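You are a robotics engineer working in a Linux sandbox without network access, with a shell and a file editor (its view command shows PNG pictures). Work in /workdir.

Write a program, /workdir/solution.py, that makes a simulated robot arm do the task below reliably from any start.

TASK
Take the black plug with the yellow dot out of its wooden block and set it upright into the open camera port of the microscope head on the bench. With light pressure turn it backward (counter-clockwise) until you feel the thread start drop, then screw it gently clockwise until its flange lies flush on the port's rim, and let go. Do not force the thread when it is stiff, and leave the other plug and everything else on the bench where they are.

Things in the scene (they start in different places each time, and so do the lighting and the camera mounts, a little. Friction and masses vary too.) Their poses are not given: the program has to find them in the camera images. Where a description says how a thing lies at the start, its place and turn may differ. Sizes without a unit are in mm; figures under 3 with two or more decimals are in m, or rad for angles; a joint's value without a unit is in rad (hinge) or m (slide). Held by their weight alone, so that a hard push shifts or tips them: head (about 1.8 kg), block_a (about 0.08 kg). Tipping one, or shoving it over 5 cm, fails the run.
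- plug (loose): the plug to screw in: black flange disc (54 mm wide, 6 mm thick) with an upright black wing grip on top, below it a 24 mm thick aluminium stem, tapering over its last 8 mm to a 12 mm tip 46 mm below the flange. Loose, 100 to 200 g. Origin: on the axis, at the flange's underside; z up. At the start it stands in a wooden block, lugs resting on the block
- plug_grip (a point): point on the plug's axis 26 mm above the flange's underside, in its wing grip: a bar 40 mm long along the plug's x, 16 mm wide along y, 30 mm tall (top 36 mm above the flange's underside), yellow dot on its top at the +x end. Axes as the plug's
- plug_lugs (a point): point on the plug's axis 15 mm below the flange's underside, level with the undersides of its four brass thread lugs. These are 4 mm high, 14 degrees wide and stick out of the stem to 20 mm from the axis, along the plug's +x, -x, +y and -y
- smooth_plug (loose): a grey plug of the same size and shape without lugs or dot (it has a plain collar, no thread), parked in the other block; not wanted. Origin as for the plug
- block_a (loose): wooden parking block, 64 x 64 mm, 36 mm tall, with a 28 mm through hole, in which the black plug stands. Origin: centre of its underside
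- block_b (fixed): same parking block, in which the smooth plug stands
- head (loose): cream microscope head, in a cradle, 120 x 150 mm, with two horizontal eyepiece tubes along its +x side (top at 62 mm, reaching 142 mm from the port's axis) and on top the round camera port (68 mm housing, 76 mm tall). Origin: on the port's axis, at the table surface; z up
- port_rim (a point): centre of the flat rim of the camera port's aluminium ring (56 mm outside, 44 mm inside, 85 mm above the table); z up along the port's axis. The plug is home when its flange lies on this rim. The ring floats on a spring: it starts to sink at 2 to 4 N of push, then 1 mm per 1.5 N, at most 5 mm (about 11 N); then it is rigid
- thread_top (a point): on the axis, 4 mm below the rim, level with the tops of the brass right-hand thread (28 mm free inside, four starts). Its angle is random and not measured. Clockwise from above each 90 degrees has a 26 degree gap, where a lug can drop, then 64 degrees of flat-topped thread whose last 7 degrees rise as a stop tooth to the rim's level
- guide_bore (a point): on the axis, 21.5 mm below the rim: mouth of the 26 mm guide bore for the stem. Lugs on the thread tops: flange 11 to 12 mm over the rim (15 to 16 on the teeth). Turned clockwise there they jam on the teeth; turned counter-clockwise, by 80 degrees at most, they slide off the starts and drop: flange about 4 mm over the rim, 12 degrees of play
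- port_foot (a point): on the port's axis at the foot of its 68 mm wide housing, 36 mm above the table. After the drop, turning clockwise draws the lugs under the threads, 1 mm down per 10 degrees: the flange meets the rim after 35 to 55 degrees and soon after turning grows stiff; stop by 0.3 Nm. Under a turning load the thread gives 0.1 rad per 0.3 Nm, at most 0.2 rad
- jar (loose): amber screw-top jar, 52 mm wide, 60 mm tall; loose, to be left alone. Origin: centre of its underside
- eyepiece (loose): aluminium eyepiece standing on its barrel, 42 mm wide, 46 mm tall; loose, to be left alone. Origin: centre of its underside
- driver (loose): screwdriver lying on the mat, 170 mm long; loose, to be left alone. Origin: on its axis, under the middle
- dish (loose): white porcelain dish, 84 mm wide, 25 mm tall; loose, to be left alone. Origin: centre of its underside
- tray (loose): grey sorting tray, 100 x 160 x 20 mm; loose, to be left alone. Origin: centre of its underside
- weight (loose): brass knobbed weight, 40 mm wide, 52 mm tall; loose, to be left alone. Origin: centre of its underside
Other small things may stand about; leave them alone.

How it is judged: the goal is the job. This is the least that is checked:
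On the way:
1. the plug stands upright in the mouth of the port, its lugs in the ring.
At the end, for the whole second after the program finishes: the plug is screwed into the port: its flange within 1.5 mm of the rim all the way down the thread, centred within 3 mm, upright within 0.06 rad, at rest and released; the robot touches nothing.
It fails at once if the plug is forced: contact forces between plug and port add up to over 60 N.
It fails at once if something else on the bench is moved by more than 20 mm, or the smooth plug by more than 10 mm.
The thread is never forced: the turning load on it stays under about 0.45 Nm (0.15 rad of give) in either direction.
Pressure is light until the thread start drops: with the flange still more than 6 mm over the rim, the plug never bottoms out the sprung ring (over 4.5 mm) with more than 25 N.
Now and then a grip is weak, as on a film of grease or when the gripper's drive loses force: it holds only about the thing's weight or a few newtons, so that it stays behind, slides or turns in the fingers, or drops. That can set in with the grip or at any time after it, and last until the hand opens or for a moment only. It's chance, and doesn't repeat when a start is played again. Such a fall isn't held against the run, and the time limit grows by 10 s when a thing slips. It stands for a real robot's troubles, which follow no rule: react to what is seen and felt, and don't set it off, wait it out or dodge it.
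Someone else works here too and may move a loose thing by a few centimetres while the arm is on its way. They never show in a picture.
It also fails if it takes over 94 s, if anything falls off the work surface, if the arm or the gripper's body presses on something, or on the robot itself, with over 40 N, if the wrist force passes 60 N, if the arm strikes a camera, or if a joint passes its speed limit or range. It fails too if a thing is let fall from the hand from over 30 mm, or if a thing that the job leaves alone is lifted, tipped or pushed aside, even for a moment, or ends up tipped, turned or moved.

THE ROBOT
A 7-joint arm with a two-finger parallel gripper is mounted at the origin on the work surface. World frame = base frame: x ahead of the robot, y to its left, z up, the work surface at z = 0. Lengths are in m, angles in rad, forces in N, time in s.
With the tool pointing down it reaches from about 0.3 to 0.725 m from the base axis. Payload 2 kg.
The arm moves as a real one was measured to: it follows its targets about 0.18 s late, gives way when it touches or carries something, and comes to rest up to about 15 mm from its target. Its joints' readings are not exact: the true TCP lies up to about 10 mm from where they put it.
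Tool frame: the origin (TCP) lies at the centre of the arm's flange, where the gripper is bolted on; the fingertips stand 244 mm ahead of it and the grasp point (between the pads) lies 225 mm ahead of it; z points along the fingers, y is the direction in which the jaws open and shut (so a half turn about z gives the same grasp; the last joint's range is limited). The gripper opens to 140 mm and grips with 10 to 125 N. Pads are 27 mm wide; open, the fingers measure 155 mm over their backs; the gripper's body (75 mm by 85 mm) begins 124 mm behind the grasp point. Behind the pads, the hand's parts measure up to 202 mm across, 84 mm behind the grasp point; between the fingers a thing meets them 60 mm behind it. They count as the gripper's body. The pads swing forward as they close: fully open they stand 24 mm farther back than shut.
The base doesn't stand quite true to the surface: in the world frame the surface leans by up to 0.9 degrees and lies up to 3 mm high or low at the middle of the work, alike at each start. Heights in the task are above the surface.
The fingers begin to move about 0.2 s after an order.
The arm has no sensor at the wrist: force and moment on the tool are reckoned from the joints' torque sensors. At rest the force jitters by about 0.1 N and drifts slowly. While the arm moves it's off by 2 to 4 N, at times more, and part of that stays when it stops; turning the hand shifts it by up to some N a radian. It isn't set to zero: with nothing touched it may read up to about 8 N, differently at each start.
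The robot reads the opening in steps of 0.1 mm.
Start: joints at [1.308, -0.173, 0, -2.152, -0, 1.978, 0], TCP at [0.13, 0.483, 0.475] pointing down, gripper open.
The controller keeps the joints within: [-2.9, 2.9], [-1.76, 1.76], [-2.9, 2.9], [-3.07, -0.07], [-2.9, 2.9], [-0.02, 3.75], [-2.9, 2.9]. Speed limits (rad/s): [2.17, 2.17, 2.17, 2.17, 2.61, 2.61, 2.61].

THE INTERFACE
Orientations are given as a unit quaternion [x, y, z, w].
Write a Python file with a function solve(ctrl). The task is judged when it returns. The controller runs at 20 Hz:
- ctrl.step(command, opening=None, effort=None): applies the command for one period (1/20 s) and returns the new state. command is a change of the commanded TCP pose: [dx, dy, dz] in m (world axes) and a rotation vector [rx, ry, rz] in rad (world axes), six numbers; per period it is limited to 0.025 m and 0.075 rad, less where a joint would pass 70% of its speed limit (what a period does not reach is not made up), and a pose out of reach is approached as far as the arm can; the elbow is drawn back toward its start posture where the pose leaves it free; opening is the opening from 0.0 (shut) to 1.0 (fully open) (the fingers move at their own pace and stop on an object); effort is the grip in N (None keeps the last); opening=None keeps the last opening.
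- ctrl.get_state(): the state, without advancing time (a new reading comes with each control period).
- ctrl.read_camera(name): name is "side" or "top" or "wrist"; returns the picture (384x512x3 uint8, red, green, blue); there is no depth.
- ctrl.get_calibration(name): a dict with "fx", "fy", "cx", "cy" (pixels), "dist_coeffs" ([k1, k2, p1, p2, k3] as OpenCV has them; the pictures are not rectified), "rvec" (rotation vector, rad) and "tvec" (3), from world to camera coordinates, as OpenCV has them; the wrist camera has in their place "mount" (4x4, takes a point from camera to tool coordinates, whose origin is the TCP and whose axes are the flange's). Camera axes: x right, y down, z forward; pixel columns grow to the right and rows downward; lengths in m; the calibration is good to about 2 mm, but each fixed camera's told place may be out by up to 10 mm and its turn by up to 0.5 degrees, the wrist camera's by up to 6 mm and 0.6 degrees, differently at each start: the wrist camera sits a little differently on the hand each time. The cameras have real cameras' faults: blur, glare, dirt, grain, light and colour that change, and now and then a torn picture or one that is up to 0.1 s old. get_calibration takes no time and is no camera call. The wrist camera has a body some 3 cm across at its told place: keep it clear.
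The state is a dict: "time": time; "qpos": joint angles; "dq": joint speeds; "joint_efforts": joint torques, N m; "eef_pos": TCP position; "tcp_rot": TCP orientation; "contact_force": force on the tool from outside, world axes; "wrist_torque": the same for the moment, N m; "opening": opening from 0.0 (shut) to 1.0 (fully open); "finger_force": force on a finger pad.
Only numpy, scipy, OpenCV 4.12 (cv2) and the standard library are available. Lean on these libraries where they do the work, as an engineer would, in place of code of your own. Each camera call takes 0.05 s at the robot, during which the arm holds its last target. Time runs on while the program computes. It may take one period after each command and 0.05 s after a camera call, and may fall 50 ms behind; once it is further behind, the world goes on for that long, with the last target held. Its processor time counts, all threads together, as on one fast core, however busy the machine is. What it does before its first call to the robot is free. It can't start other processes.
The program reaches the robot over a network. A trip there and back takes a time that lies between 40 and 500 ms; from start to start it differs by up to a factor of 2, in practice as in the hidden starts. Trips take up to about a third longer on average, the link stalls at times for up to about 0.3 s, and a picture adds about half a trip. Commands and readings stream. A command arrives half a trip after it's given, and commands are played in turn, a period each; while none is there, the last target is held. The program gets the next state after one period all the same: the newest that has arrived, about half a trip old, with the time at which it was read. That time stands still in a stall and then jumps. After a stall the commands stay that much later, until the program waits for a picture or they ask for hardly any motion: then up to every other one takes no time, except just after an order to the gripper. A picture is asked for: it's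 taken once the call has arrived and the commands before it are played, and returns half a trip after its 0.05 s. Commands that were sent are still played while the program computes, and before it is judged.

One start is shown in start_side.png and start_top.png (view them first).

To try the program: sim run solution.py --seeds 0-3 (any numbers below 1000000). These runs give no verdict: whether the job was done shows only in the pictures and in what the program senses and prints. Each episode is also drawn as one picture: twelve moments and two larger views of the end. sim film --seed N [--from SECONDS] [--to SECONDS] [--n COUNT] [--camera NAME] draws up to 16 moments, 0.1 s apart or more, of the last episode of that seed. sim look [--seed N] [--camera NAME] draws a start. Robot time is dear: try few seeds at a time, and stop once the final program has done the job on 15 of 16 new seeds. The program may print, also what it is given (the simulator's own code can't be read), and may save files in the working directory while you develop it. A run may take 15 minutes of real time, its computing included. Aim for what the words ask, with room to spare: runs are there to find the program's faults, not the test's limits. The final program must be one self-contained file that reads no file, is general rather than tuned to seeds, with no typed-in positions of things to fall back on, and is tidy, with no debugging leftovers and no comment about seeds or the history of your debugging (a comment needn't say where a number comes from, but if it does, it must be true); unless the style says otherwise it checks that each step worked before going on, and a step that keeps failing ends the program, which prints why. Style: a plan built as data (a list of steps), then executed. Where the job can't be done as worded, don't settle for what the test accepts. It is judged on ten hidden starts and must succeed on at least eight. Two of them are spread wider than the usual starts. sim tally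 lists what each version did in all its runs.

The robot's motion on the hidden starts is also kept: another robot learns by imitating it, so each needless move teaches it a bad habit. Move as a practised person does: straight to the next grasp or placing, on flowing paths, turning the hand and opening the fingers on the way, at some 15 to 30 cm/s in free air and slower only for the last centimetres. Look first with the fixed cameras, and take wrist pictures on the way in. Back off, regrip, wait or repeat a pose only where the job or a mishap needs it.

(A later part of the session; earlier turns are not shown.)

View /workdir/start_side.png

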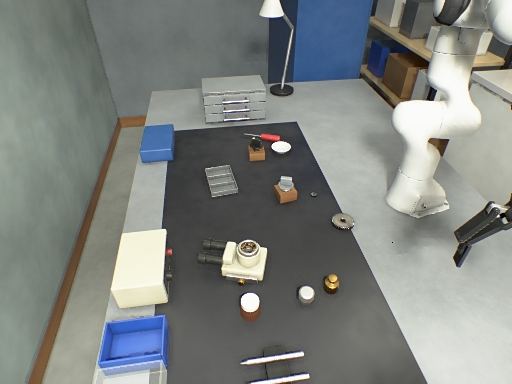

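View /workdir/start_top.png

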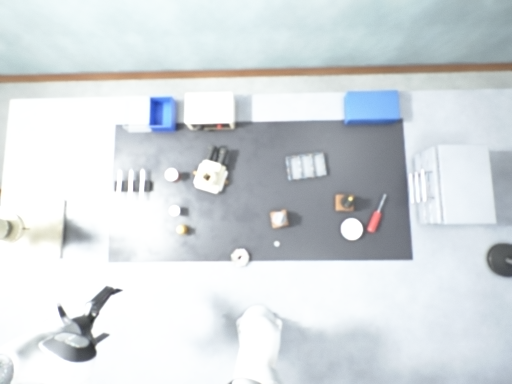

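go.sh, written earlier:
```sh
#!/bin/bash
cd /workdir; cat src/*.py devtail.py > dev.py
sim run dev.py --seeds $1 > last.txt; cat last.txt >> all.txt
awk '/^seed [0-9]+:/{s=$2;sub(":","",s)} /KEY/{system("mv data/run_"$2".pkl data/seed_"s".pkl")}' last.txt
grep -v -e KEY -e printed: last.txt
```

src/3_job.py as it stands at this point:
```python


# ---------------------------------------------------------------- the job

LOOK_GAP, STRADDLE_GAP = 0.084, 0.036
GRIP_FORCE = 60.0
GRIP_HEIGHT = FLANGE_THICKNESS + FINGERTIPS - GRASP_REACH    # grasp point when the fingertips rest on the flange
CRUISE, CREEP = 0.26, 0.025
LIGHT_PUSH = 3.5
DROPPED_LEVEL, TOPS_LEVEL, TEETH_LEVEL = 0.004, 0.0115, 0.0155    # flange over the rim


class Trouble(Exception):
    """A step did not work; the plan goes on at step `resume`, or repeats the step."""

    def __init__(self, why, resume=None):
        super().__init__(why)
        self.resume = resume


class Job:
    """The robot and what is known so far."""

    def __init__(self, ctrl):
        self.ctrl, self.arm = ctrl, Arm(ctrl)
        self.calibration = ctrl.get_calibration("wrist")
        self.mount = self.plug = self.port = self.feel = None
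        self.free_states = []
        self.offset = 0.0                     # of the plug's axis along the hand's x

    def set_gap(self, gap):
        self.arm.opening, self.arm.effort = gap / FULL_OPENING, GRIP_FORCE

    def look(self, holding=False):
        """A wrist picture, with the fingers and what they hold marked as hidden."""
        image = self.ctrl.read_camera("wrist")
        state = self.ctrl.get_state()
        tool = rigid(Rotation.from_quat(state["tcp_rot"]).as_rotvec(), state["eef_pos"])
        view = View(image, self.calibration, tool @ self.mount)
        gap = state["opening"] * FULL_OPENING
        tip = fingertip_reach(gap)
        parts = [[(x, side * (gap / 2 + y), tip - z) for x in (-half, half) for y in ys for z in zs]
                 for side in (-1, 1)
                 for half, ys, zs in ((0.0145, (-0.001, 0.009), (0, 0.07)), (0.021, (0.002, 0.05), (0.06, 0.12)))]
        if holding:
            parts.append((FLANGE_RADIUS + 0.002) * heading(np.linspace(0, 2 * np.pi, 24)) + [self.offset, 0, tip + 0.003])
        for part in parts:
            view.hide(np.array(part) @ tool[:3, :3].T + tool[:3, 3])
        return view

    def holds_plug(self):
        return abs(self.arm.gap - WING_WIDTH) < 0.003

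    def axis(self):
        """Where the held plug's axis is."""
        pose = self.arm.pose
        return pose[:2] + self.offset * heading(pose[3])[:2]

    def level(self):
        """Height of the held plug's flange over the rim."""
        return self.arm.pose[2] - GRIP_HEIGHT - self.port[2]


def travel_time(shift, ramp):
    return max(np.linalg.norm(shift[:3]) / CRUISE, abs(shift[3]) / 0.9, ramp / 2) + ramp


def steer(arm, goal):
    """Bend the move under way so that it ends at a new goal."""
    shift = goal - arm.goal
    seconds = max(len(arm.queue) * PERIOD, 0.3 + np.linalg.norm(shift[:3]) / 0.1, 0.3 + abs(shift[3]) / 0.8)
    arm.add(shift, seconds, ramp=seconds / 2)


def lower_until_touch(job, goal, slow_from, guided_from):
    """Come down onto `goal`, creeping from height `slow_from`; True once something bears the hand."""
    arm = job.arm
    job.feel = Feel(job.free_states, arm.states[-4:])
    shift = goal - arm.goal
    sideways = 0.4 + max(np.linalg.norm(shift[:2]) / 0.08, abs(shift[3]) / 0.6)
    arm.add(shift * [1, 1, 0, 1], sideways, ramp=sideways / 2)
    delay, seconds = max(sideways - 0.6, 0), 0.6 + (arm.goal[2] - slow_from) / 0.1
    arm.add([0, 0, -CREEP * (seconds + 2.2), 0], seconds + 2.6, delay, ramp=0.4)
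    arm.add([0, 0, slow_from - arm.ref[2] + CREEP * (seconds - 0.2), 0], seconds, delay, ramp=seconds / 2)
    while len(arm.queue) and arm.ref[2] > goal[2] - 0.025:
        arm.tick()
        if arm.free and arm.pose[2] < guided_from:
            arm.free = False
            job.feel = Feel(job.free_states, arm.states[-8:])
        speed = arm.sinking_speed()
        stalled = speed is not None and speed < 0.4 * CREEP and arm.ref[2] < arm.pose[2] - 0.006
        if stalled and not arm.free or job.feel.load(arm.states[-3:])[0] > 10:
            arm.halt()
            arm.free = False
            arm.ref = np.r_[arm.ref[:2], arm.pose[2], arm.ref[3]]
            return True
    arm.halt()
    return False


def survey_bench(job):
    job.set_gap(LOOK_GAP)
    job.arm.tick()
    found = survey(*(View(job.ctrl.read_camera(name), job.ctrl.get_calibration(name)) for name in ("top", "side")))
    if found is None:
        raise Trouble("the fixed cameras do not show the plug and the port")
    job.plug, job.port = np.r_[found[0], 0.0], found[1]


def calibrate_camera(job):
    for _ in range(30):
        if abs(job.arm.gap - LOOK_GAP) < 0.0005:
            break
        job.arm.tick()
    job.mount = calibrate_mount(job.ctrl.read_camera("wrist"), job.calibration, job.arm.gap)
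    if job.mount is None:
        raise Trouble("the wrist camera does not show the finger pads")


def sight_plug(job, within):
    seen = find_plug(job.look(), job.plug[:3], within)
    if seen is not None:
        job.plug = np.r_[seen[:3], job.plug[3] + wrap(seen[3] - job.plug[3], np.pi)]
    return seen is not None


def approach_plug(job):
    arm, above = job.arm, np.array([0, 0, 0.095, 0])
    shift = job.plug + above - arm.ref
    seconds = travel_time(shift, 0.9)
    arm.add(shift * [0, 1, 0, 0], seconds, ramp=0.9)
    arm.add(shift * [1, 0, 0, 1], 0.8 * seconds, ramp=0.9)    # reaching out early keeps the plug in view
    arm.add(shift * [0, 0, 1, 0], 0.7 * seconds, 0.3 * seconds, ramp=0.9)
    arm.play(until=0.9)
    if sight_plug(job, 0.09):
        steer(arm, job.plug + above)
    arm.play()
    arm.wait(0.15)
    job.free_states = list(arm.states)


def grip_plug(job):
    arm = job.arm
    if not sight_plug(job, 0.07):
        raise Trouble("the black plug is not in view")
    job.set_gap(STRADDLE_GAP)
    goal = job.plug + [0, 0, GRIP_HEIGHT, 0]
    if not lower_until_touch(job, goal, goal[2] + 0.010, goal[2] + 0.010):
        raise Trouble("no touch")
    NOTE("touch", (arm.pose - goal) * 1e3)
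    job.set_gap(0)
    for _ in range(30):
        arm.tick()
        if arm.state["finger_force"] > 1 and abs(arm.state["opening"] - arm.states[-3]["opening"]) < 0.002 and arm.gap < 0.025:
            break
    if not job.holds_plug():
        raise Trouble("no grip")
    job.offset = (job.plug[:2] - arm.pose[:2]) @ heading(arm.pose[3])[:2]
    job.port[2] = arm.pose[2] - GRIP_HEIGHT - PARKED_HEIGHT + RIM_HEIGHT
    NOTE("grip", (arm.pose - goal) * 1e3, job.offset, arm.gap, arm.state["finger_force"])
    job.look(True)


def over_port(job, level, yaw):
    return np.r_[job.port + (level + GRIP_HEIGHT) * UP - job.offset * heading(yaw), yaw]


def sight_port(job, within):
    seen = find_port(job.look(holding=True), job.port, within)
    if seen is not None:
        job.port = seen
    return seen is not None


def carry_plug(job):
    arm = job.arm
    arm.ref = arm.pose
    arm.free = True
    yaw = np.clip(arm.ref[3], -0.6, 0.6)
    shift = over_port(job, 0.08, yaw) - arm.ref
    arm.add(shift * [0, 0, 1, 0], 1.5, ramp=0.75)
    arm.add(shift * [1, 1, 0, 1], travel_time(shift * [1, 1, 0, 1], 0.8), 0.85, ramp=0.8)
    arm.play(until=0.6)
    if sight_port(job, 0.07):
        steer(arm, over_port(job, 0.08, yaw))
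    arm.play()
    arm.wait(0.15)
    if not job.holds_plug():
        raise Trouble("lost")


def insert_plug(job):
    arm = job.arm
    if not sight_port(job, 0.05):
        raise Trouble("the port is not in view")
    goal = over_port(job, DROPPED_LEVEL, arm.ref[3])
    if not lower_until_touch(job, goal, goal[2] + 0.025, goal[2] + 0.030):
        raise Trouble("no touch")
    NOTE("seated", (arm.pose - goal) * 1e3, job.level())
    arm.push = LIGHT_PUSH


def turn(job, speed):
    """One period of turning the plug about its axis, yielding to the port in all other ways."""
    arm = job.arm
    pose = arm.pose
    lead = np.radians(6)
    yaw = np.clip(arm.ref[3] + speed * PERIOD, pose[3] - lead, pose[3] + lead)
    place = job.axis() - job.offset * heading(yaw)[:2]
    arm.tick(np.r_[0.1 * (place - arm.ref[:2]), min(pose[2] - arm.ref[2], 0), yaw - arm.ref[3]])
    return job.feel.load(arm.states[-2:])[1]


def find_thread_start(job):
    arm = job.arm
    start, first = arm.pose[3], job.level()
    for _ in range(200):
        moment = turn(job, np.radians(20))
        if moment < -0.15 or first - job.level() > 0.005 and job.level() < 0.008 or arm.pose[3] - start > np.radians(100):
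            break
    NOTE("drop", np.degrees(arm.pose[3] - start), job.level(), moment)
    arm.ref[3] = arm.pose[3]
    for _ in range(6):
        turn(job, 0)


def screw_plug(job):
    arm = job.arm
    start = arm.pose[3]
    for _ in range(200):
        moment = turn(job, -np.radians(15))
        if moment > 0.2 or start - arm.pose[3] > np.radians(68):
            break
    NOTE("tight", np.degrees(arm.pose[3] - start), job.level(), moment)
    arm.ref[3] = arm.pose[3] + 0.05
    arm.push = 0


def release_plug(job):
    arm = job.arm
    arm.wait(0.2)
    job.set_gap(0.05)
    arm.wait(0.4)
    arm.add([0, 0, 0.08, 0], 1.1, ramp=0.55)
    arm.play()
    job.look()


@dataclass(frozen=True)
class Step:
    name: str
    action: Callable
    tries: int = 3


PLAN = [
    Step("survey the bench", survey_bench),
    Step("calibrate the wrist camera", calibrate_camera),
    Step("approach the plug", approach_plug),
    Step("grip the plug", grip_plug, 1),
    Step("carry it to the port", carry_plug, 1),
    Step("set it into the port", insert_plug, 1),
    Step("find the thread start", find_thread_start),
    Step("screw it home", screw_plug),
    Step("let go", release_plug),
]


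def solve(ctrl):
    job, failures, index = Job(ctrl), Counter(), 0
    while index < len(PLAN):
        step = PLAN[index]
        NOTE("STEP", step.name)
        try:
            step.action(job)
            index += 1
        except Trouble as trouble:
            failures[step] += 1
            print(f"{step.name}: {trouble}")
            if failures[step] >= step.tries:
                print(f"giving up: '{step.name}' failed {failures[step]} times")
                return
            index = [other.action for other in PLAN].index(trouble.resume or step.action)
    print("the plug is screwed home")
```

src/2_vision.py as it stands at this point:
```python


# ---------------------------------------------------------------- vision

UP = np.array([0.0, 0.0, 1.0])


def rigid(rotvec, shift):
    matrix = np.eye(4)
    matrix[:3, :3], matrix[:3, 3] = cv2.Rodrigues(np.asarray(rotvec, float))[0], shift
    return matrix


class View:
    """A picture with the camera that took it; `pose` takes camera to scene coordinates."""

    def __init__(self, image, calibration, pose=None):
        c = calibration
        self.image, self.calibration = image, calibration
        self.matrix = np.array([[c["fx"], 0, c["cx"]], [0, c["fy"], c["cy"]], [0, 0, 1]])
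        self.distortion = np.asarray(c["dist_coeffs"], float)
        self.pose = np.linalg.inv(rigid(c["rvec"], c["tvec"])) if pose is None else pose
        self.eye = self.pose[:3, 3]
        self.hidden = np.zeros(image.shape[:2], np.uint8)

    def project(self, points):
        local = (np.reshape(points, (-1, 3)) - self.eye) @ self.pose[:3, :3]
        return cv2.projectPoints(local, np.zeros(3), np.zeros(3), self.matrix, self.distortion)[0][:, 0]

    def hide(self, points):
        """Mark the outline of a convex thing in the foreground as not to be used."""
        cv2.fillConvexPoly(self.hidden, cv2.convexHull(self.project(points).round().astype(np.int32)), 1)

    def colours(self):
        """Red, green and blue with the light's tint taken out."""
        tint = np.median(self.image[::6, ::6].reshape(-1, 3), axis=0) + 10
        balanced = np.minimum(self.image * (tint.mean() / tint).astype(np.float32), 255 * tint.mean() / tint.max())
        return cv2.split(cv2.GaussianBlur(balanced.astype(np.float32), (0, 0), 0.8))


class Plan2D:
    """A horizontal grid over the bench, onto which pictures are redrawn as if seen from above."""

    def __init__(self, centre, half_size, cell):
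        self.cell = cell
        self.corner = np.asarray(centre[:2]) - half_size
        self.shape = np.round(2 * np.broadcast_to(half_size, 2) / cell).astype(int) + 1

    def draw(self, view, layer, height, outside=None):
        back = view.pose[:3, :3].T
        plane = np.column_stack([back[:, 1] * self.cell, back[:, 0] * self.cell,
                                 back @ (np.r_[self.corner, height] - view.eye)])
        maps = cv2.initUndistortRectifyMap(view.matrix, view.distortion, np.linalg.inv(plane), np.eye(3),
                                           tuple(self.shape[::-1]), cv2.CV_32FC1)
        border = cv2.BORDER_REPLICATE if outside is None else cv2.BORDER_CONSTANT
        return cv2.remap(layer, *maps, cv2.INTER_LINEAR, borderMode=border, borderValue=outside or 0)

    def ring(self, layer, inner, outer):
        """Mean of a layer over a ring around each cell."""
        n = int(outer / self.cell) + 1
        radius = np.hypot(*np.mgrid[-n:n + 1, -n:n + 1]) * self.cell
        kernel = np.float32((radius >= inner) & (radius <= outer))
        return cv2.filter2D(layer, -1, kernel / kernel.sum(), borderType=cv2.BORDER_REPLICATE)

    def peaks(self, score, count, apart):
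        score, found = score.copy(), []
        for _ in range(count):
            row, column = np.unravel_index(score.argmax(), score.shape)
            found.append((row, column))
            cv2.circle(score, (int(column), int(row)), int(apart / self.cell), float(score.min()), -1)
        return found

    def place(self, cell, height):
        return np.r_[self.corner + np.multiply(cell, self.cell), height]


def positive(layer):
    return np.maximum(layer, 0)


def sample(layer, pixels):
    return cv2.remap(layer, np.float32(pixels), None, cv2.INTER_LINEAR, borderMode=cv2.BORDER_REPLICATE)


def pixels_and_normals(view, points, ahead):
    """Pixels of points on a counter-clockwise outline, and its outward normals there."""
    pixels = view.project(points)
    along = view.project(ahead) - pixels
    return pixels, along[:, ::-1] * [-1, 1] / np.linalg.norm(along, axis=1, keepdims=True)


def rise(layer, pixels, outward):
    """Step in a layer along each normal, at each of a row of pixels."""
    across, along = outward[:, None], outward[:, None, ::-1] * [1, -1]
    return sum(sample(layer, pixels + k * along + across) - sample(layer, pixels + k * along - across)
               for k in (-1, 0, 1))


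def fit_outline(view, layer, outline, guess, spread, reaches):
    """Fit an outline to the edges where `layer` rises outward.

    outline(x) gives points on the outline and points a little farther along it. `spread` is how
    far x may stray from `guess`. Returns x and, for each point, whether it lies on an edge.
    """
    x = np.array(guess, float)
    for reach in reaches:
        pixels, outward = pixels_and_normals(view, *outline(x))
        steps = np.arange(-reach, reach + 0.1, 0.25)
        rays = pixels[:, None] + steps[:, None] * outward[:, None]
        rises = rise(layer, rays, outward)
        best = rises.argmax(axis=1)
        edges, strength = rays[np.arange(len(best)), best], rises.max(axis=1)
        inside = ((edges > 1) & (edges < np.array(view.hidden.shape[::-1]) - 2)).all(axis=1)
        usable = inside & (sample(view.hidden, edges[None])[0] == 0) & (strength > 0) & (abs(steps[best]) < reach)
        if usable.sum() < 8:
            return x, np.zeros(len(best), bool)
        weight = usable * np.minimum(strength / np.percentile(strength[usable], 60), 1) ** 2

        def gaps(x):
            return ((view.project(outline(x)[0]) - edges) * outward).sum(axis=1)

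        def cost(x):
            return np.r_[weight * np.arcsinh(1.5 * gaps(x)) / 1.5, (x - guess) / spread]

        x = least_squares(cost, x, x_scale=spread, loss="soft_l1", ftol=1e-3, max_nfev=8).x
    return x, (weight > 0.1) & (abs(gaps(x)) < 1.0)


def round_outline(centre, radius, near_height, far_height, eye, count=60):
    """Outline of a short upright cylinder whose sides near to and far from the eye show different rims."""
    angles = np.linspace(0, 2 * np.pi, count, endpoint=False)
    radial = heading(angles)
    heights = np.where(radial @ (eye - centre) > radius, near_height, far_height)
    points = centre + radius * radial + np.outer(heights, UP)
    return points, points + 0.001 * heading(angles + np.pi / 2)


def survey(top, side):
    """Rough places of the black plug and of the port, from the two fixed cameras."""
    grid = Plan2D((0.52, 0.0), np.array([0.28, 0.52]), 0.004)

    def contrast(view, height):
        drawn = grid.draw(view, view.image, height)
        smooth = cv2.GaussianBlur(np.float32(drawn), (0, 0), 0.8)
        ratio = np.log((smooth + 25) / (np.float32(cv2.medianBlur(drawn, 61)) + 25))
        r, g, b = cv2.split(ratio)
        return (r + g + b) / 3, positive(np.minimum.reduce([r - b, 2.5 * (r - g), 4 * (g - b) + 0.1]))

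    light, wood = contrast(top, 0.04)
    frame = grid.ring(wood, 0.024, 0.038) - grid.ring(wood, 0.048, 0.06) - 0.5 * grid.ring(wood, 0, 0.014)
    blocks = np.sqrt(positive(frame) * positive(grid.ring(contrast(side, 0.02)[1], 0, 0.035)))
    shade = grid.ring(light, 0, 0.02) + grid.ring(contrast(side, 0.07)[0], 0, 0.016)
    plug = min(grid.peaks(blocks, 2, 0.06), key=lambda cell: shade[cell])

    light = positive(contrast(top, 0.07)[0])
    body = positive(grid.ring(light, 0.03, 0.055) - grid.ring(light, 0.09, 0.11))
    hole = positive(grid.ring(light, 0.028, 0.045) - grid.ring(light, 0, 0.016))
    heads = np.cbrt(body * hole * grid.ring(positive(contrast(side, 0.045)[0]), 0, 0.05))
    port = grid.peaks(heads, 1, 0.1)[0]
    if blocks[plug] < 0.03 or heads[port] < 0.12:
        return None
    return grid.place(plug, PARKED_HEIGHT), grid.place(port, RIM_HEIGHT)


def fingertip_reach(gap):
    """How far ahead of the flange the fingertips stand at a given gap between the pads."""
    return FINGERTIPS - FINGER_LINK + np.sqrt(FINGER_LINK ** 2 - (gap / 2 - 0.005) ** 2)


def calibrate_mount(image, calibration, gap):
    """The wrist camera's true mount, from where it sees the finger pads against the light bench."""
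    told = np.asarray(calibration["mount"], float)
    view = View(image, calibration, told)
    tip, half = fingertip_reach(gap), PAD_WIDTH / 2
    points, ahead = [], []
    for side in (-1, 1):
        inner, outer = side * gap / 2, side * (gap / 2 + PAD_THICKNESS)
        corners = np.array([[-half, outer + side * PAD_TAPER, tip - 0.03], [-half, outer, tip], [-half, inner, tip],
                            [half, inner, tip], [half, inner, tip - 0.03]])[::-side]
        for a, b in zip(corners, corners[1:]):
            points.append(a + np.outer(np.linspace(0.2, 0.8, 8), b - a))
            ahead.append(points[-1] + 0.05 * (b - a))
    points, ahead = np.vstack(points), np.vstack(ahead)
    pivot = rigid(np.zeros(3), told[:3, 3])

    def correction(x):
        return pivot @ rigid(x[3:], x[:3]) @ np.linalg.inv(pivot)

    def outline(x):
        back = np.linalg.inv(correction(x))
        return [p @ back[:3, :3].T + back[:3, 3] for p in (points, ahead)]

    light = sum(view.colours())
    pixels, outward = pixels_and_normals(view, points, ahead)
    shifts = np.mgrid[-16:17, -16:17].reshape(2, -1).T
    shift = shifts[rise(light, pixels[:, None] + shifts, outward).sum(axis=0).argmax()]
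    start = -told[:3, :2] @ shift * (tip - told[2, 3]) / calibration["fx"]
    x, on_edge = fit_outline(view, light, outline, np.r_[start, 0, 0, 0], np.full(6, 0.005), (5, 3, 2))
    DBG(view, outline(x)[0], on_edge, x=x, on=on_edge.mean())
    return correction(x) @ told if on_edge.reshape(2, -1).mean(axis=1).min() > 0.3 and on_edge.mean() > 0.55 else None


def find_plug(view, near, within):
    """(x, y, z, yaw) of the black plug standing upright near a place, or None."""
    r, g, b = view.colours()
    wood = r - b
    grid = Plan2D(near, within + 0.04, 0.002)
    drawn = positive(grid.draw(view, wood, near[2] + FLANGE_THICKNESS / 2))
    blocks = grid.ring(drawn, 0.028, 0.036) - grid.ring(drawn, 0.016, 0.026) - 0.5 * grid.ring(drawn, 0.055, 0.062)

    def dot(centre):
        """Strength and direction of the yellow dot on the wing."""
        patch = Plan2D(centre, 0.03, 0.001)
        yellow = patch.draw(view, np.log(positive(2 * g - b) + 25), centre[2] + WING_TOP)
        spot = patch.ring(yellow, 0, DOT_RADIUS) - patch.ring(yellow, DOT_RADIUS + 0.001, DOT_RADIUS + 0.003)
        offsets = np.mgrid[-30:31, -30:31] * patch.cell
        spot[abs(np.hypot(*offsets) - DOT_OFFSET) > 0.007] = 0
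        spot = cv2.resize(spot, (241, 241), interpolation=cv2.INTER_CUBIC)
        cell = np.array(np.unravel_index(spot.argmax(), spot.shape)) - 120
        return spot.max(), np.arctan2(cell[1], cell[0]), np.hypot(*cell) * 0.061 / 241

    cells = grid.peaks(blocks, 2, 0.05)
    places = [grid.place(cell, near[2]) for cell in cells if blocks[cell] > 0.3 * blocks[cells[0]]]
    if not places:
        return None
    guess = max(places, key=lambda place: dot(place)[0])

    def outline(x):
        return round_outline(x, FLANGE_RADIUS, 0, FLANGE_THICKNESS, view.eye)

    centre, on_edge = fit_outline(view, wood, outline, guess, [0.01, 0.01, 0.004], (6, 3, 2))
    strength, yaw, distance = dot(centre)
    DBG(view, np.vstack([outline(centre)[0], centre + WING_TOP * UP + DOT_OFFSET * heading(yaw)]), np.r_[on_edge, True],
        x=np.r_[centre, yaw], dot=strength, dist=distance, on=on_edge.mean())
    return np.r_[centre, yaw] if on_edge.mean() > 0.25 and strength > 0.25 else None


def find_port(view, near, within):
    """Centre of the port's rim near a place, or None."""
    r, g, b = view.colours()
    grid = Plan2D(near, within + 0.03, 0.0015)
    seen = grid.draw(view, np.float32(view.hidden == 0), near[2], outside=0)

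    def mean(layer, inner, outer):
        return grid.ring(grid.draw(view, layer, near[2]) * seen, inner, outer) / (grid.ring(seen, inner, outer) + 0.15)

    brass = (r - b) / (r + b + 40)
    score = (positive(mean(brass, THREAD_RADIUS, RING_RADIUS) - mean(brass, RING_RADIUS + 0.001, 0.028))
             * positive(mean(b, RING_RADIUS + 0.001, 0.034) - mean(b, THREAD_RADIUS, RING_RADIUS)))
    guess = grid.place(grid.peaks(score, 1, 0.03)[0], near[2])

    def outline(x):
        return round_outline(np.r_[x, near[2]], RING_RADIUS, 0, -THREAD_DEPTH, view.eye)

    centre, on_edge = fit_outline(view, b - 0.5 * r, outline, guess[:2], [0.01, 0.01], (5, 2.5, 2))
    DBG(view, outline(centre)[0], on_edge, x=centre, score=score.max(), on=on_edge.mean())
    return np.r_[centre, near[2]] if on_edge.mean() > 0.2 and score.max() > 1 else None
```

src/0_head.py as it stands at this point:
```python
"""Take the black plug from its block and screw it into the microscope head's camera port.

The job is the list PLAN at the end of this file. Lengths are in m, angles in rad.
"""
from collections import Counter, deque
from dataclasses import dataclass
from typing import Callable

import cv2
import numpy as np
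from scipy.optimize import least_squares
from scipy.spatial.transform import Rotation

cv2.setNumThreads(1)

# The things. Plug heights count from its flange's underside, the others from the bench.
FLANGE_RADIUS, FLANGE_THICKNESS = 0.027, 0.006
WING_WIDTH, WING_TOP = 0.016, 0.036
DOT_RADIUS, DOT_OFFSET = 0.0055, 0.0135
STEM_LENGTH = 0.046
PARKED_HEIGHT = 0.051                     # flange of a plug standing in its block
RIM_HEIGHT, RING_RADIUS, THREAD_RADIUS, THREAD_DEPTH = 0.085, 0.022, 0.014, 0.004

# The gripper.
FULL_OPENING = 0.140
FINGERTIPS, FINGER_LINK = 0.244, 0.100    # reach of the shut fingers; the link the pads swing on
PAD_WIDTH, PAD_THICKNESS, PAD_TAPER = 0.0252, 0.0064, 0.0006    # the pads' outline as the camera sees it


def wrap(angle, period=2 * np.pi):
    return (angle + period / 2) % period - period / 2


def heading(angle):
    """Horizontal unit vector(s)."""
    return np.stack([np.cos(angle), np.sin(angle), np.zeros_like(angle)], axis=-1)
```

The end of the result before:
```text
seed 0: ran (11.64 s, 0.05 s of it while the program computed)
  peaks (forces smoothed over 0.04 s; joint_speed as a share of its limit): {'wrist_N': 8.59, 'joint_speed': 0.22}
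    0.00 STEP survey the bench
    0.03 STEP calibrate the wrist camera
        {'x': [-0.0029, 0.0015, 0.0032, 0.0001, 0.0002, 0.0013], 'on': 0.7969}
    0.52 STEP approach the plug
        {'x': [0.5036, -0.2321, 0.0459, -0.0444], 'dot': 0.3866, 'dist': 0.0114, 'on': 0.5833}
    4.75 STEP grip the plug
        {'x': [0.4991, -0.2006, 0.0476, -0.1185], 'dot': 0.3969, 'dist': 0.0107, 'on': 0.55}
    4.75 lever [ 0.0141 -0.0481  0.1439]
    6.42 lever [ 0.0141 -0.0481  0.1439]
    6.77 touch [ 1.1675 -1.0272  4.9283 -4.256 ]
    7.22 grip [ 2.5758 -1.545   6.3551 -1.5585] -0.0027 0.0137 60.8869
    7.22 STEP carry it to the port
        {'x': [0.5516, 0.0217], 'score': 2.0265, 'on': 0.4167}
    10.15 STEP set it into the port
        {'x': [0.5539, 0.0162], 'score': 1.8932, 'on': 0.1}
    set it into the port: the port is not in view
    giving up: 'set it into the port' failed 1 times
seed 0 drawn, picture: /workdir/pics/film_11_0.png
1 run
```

```bash
cd /workdir; python3 show.py v 0; cp m.png m2.png; python3 show.py w 0; python3 show.py p 0
```

View /workdir/m2.png

View /workdir/m.png

View /workdir/p.png

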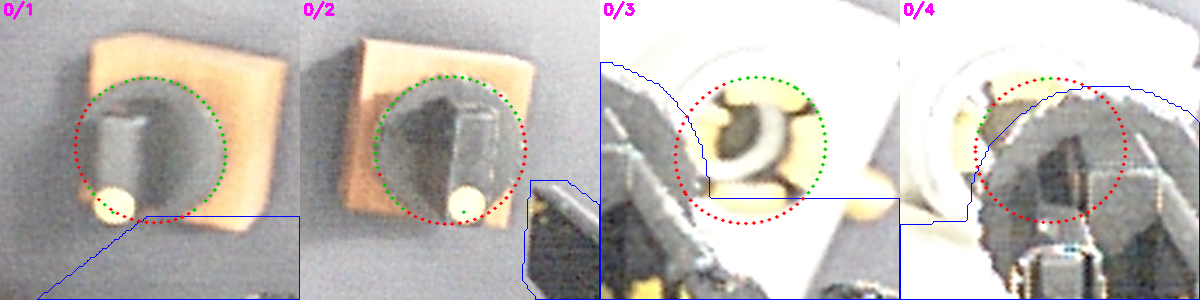

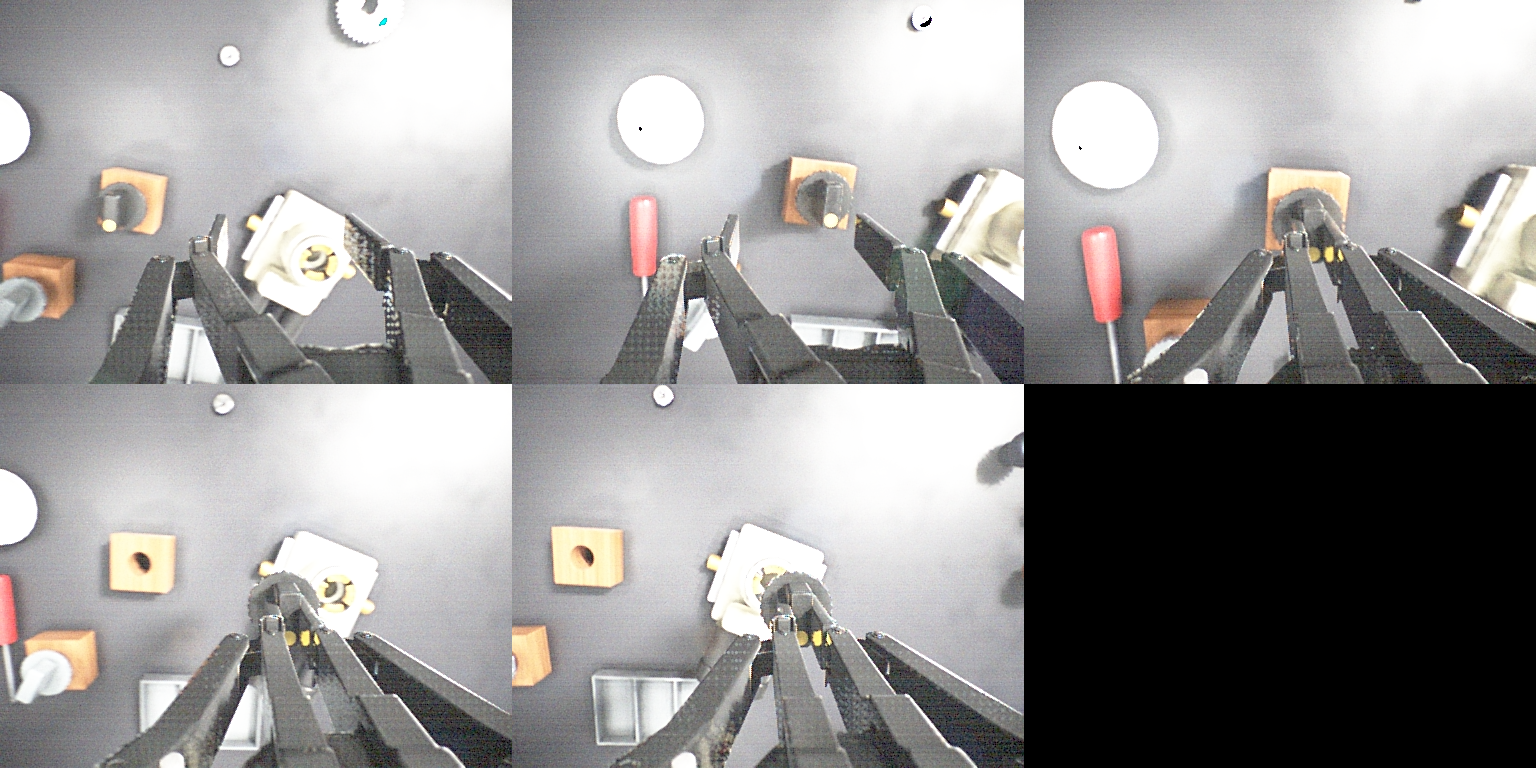

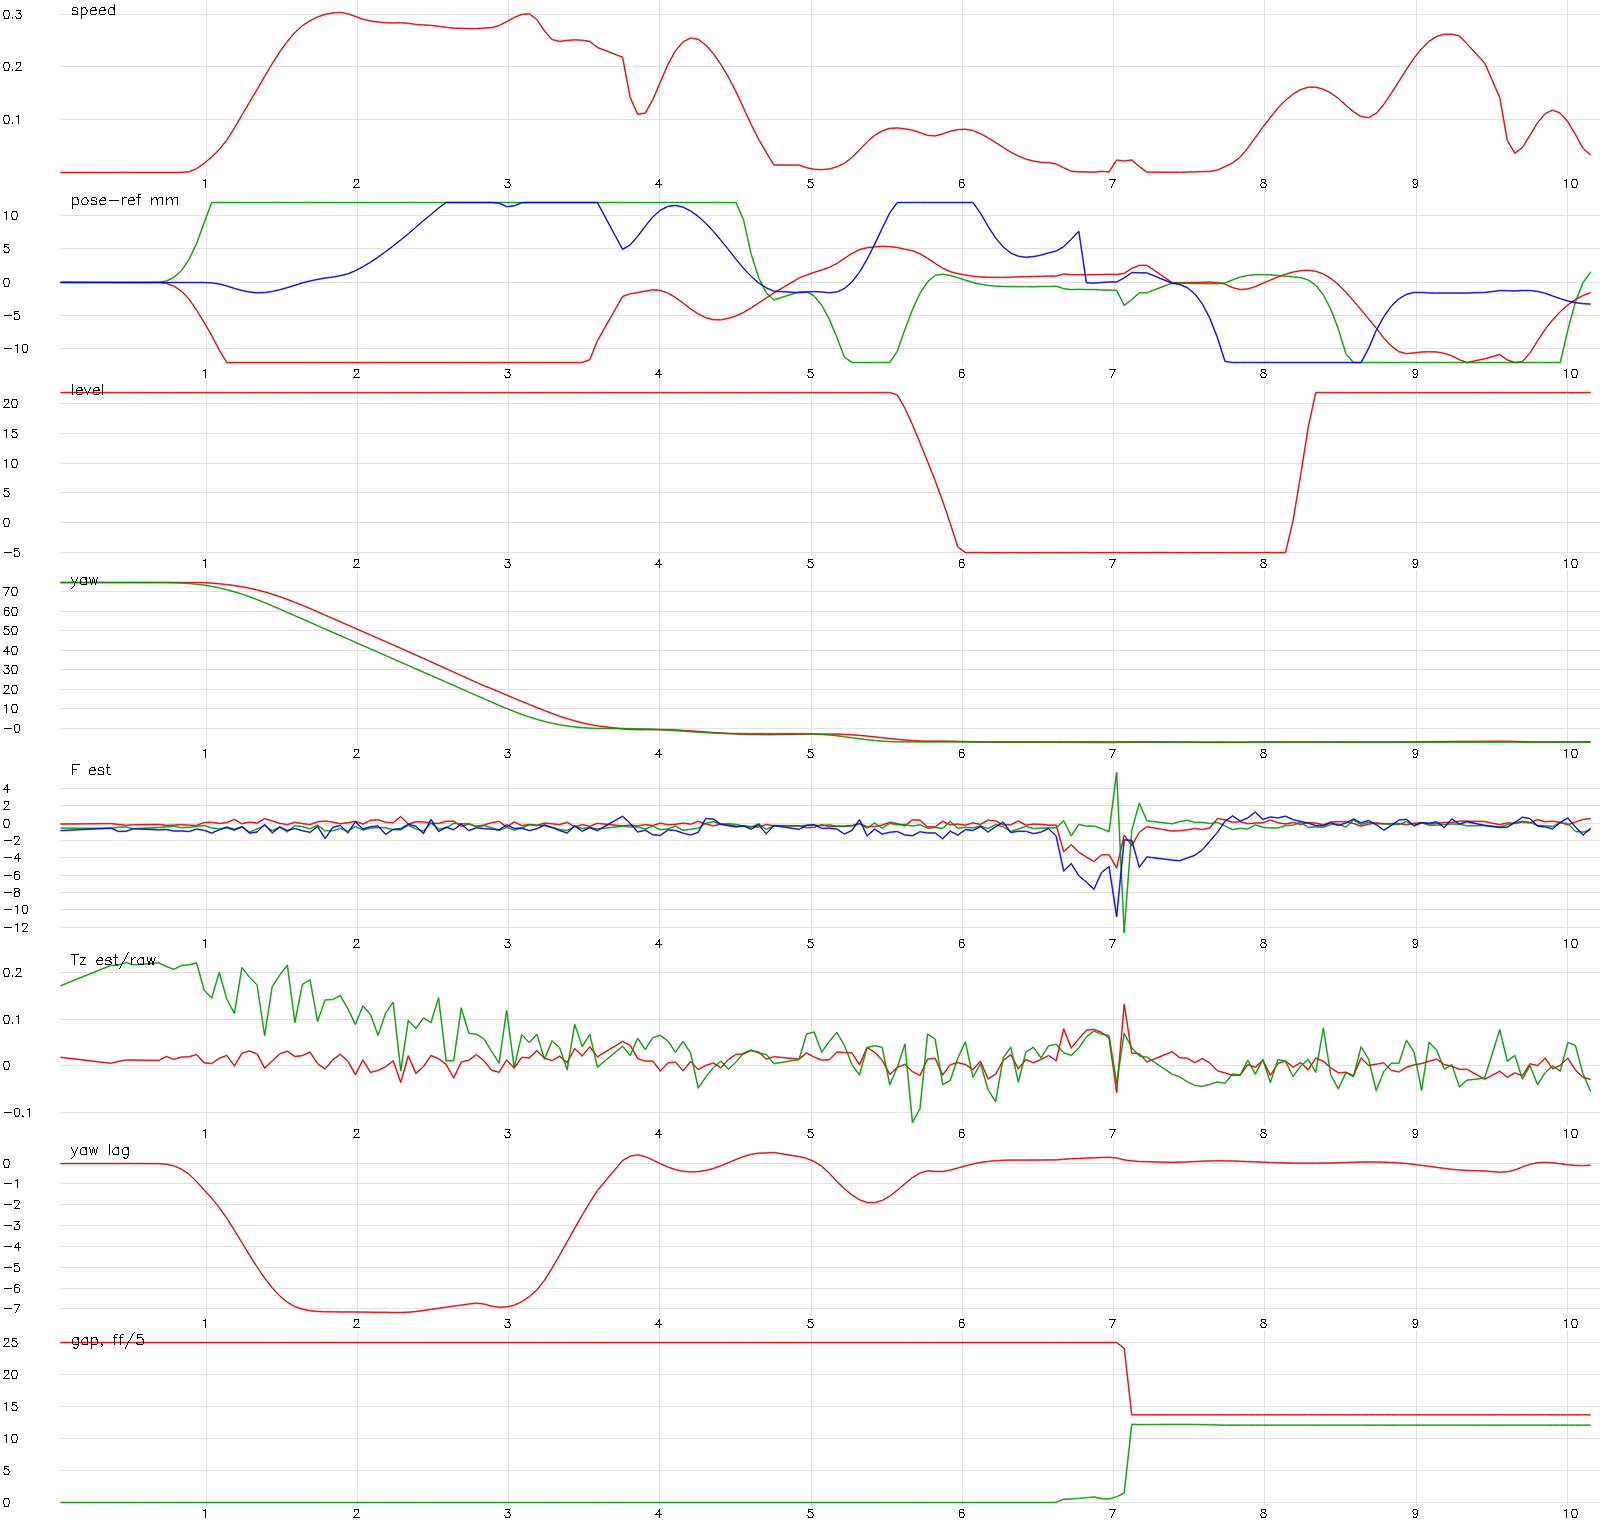

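```bash
cd /workdir; python3 - <<'E'
s=open('src/3_job.py').read()
def rep(a,b):
    global s
    assert a in s,a
    s=s.replace(a,b)
rep('''        tool = rigid(Rotation.from_quat(state["tcp_rot"]).as_rotvec(), state["eef_pos"])
''','''        place = state["eef_pos"] - PICTURE_AGE * jacobian(state["qpos"])[:3] @ state["dq"]
        tool = rigid(Rotation.from_quat(state["tcp_rot"]).as_rotvec(), place)
''')
rep("(0.021, (0.002, 0.05), (0.06, 0.12))","(0.012, (0.0, 0.045), (0.06, 0.12))")
rep("LIGHT_PUSH =","PICTURE_AGE = 0.07                        # s by which a picture is older than the state read after it\nLIGHT_PUSH =")
rep('''    arm.add(shift * [0, 0, 1, 0], 0.7 * seconds, 0.3 * seconds, ramp=0.9)
    arm.play(until=0.9)''','''    arm.add(shift * [0, 0, 1, 0], 0.6 * seconds + 0.4, 0.4 * seconds, ramp=0.9)
    arm.play(until=0.7)''')
rep("np.array([0, 0, 0.095, 0])","np.array([0, 0, 0.09, 0])")
rep('''        if stalled and not arm.free or job.feel.load(arm.states[-3:])[0] > 10:''','''        if stalled and not arm.free or job.feel.load(arm.states[-3:])[0] > 10 or felt():''')
rep("def lower_until_touch(job, goal, slow_from, guided_from):","def lower_until_touch(job, goal, slow_from, guided_from, felt=lambda: False):")
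rep("goal[2] + 0.010, goal[2] + 0.010)","goal[2] + 0.010, goal[2] + 0.006, lambda: arm.state['finger_force'] > 0.5)")
rep('''    job.set_gap(0)
    for _ in range(30):
        arm.tick()
''','''    arm.ref[2] += 0.002
    for gap in np.maximum(STRADDLE_GAP - 0.004 * np.arange(1, 30), 0):
        job.set_gap(gap)
        arm.tick()
''')
rep('''    shift = over_port(job, 0.08, yaw) - arm.ref
''','''    back = arm.ref[:2] - job.port[:2]
    aside = np.r_[0.042 * heading(yaw + np.clip(wrap(np.arctan2(back[1], back[0]) - yaw), -1.25, 1.25)), 0]
    shift = over_port(job, 0.085, yaw) + aside - arm.ref
''')
rep('''    arm.play(until=0.6)
    if sight_port(job, 0.07):
        steer(arm, over_port(job, 0.08, yaw))
''','')
rep("sight_port(job, 0.05)","sight_port(job, 0.07)")
rep("    job.look(True)\n","")
rep("    job.look()\n","")
open('src/3_job.py','w').write(s)
s=open('src/2_vision.py').read()
rep("[0.01, 0.01, 0.004], (6, 3, 2)","[0.01, 0.01, 0.001], (6, 3, 2)")
rep("DOT_OFFSET) > 0.007","DOT_OFFSET) > 0.006")
open('src/2_vision.py','w').write(s)
E
sed -i 's/0.0055, 0.0135/0.0055, 0.012/' src/0_head.py; sed -i 's/WING_WIDTH) < 0.003/WING_WIDTH) < 0.004/' src/3_job.py; ./go.sh 0; python3 show.py p 0;python3 show.py v 0
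```

View /workdir/p.png

View /workdir/m.png

```text
seed 0: ran (11.63 s)
  peaks (forces smoothed over 0.04 s; joint_speed as a share of its limit): {'wrist_N': 6.96, 'joint_speed': 0.22}
    0.00 STEP survey the bench
    0.03 STEP calibrate the wrist camera
        {'x': [-0.0029, 0.0015, 0.0032, 0.0001, 0.0002, 0.0013], 'on': 0.7969}
    0.52 STEP approach the plug
        {'x': [0.4989, -0.2047, 0.0509, -0.0697], 'dot': 0.3539, 'dist': 0.0109, 'on': 0.4667}
    5.15 STEP grip the plug
        {'x': [0.4981, -0.2021, 0.0508, -0.095], 'dot': 0.499, 'dist': 0.0107, 'on': 0.5}
    5.15 lever [ 0.0154 -0.0485  0.1443]
    6.82 lever [ 0.0154 -0.0485  0.1443]
    6.97 touch [ 0.8284 -0.3497  1.885  -4.6445]
    7.62 grip [ 2.2954  0.5505  3.0991 -2.2977] -0.0022 0.0138 59.6796
    7.62 STEP carry it to the port
    10.17 STEP set it into the port
        {'x': [0.611, 0.004], 'score': 2.1298, 'on': 0.0}
    set it into the port: the port is not in view
    giving up: 'set it into the port' failed 1 times
seed 0 drawn, picture: /workdir/pics/film_12_0.png
1 run
```

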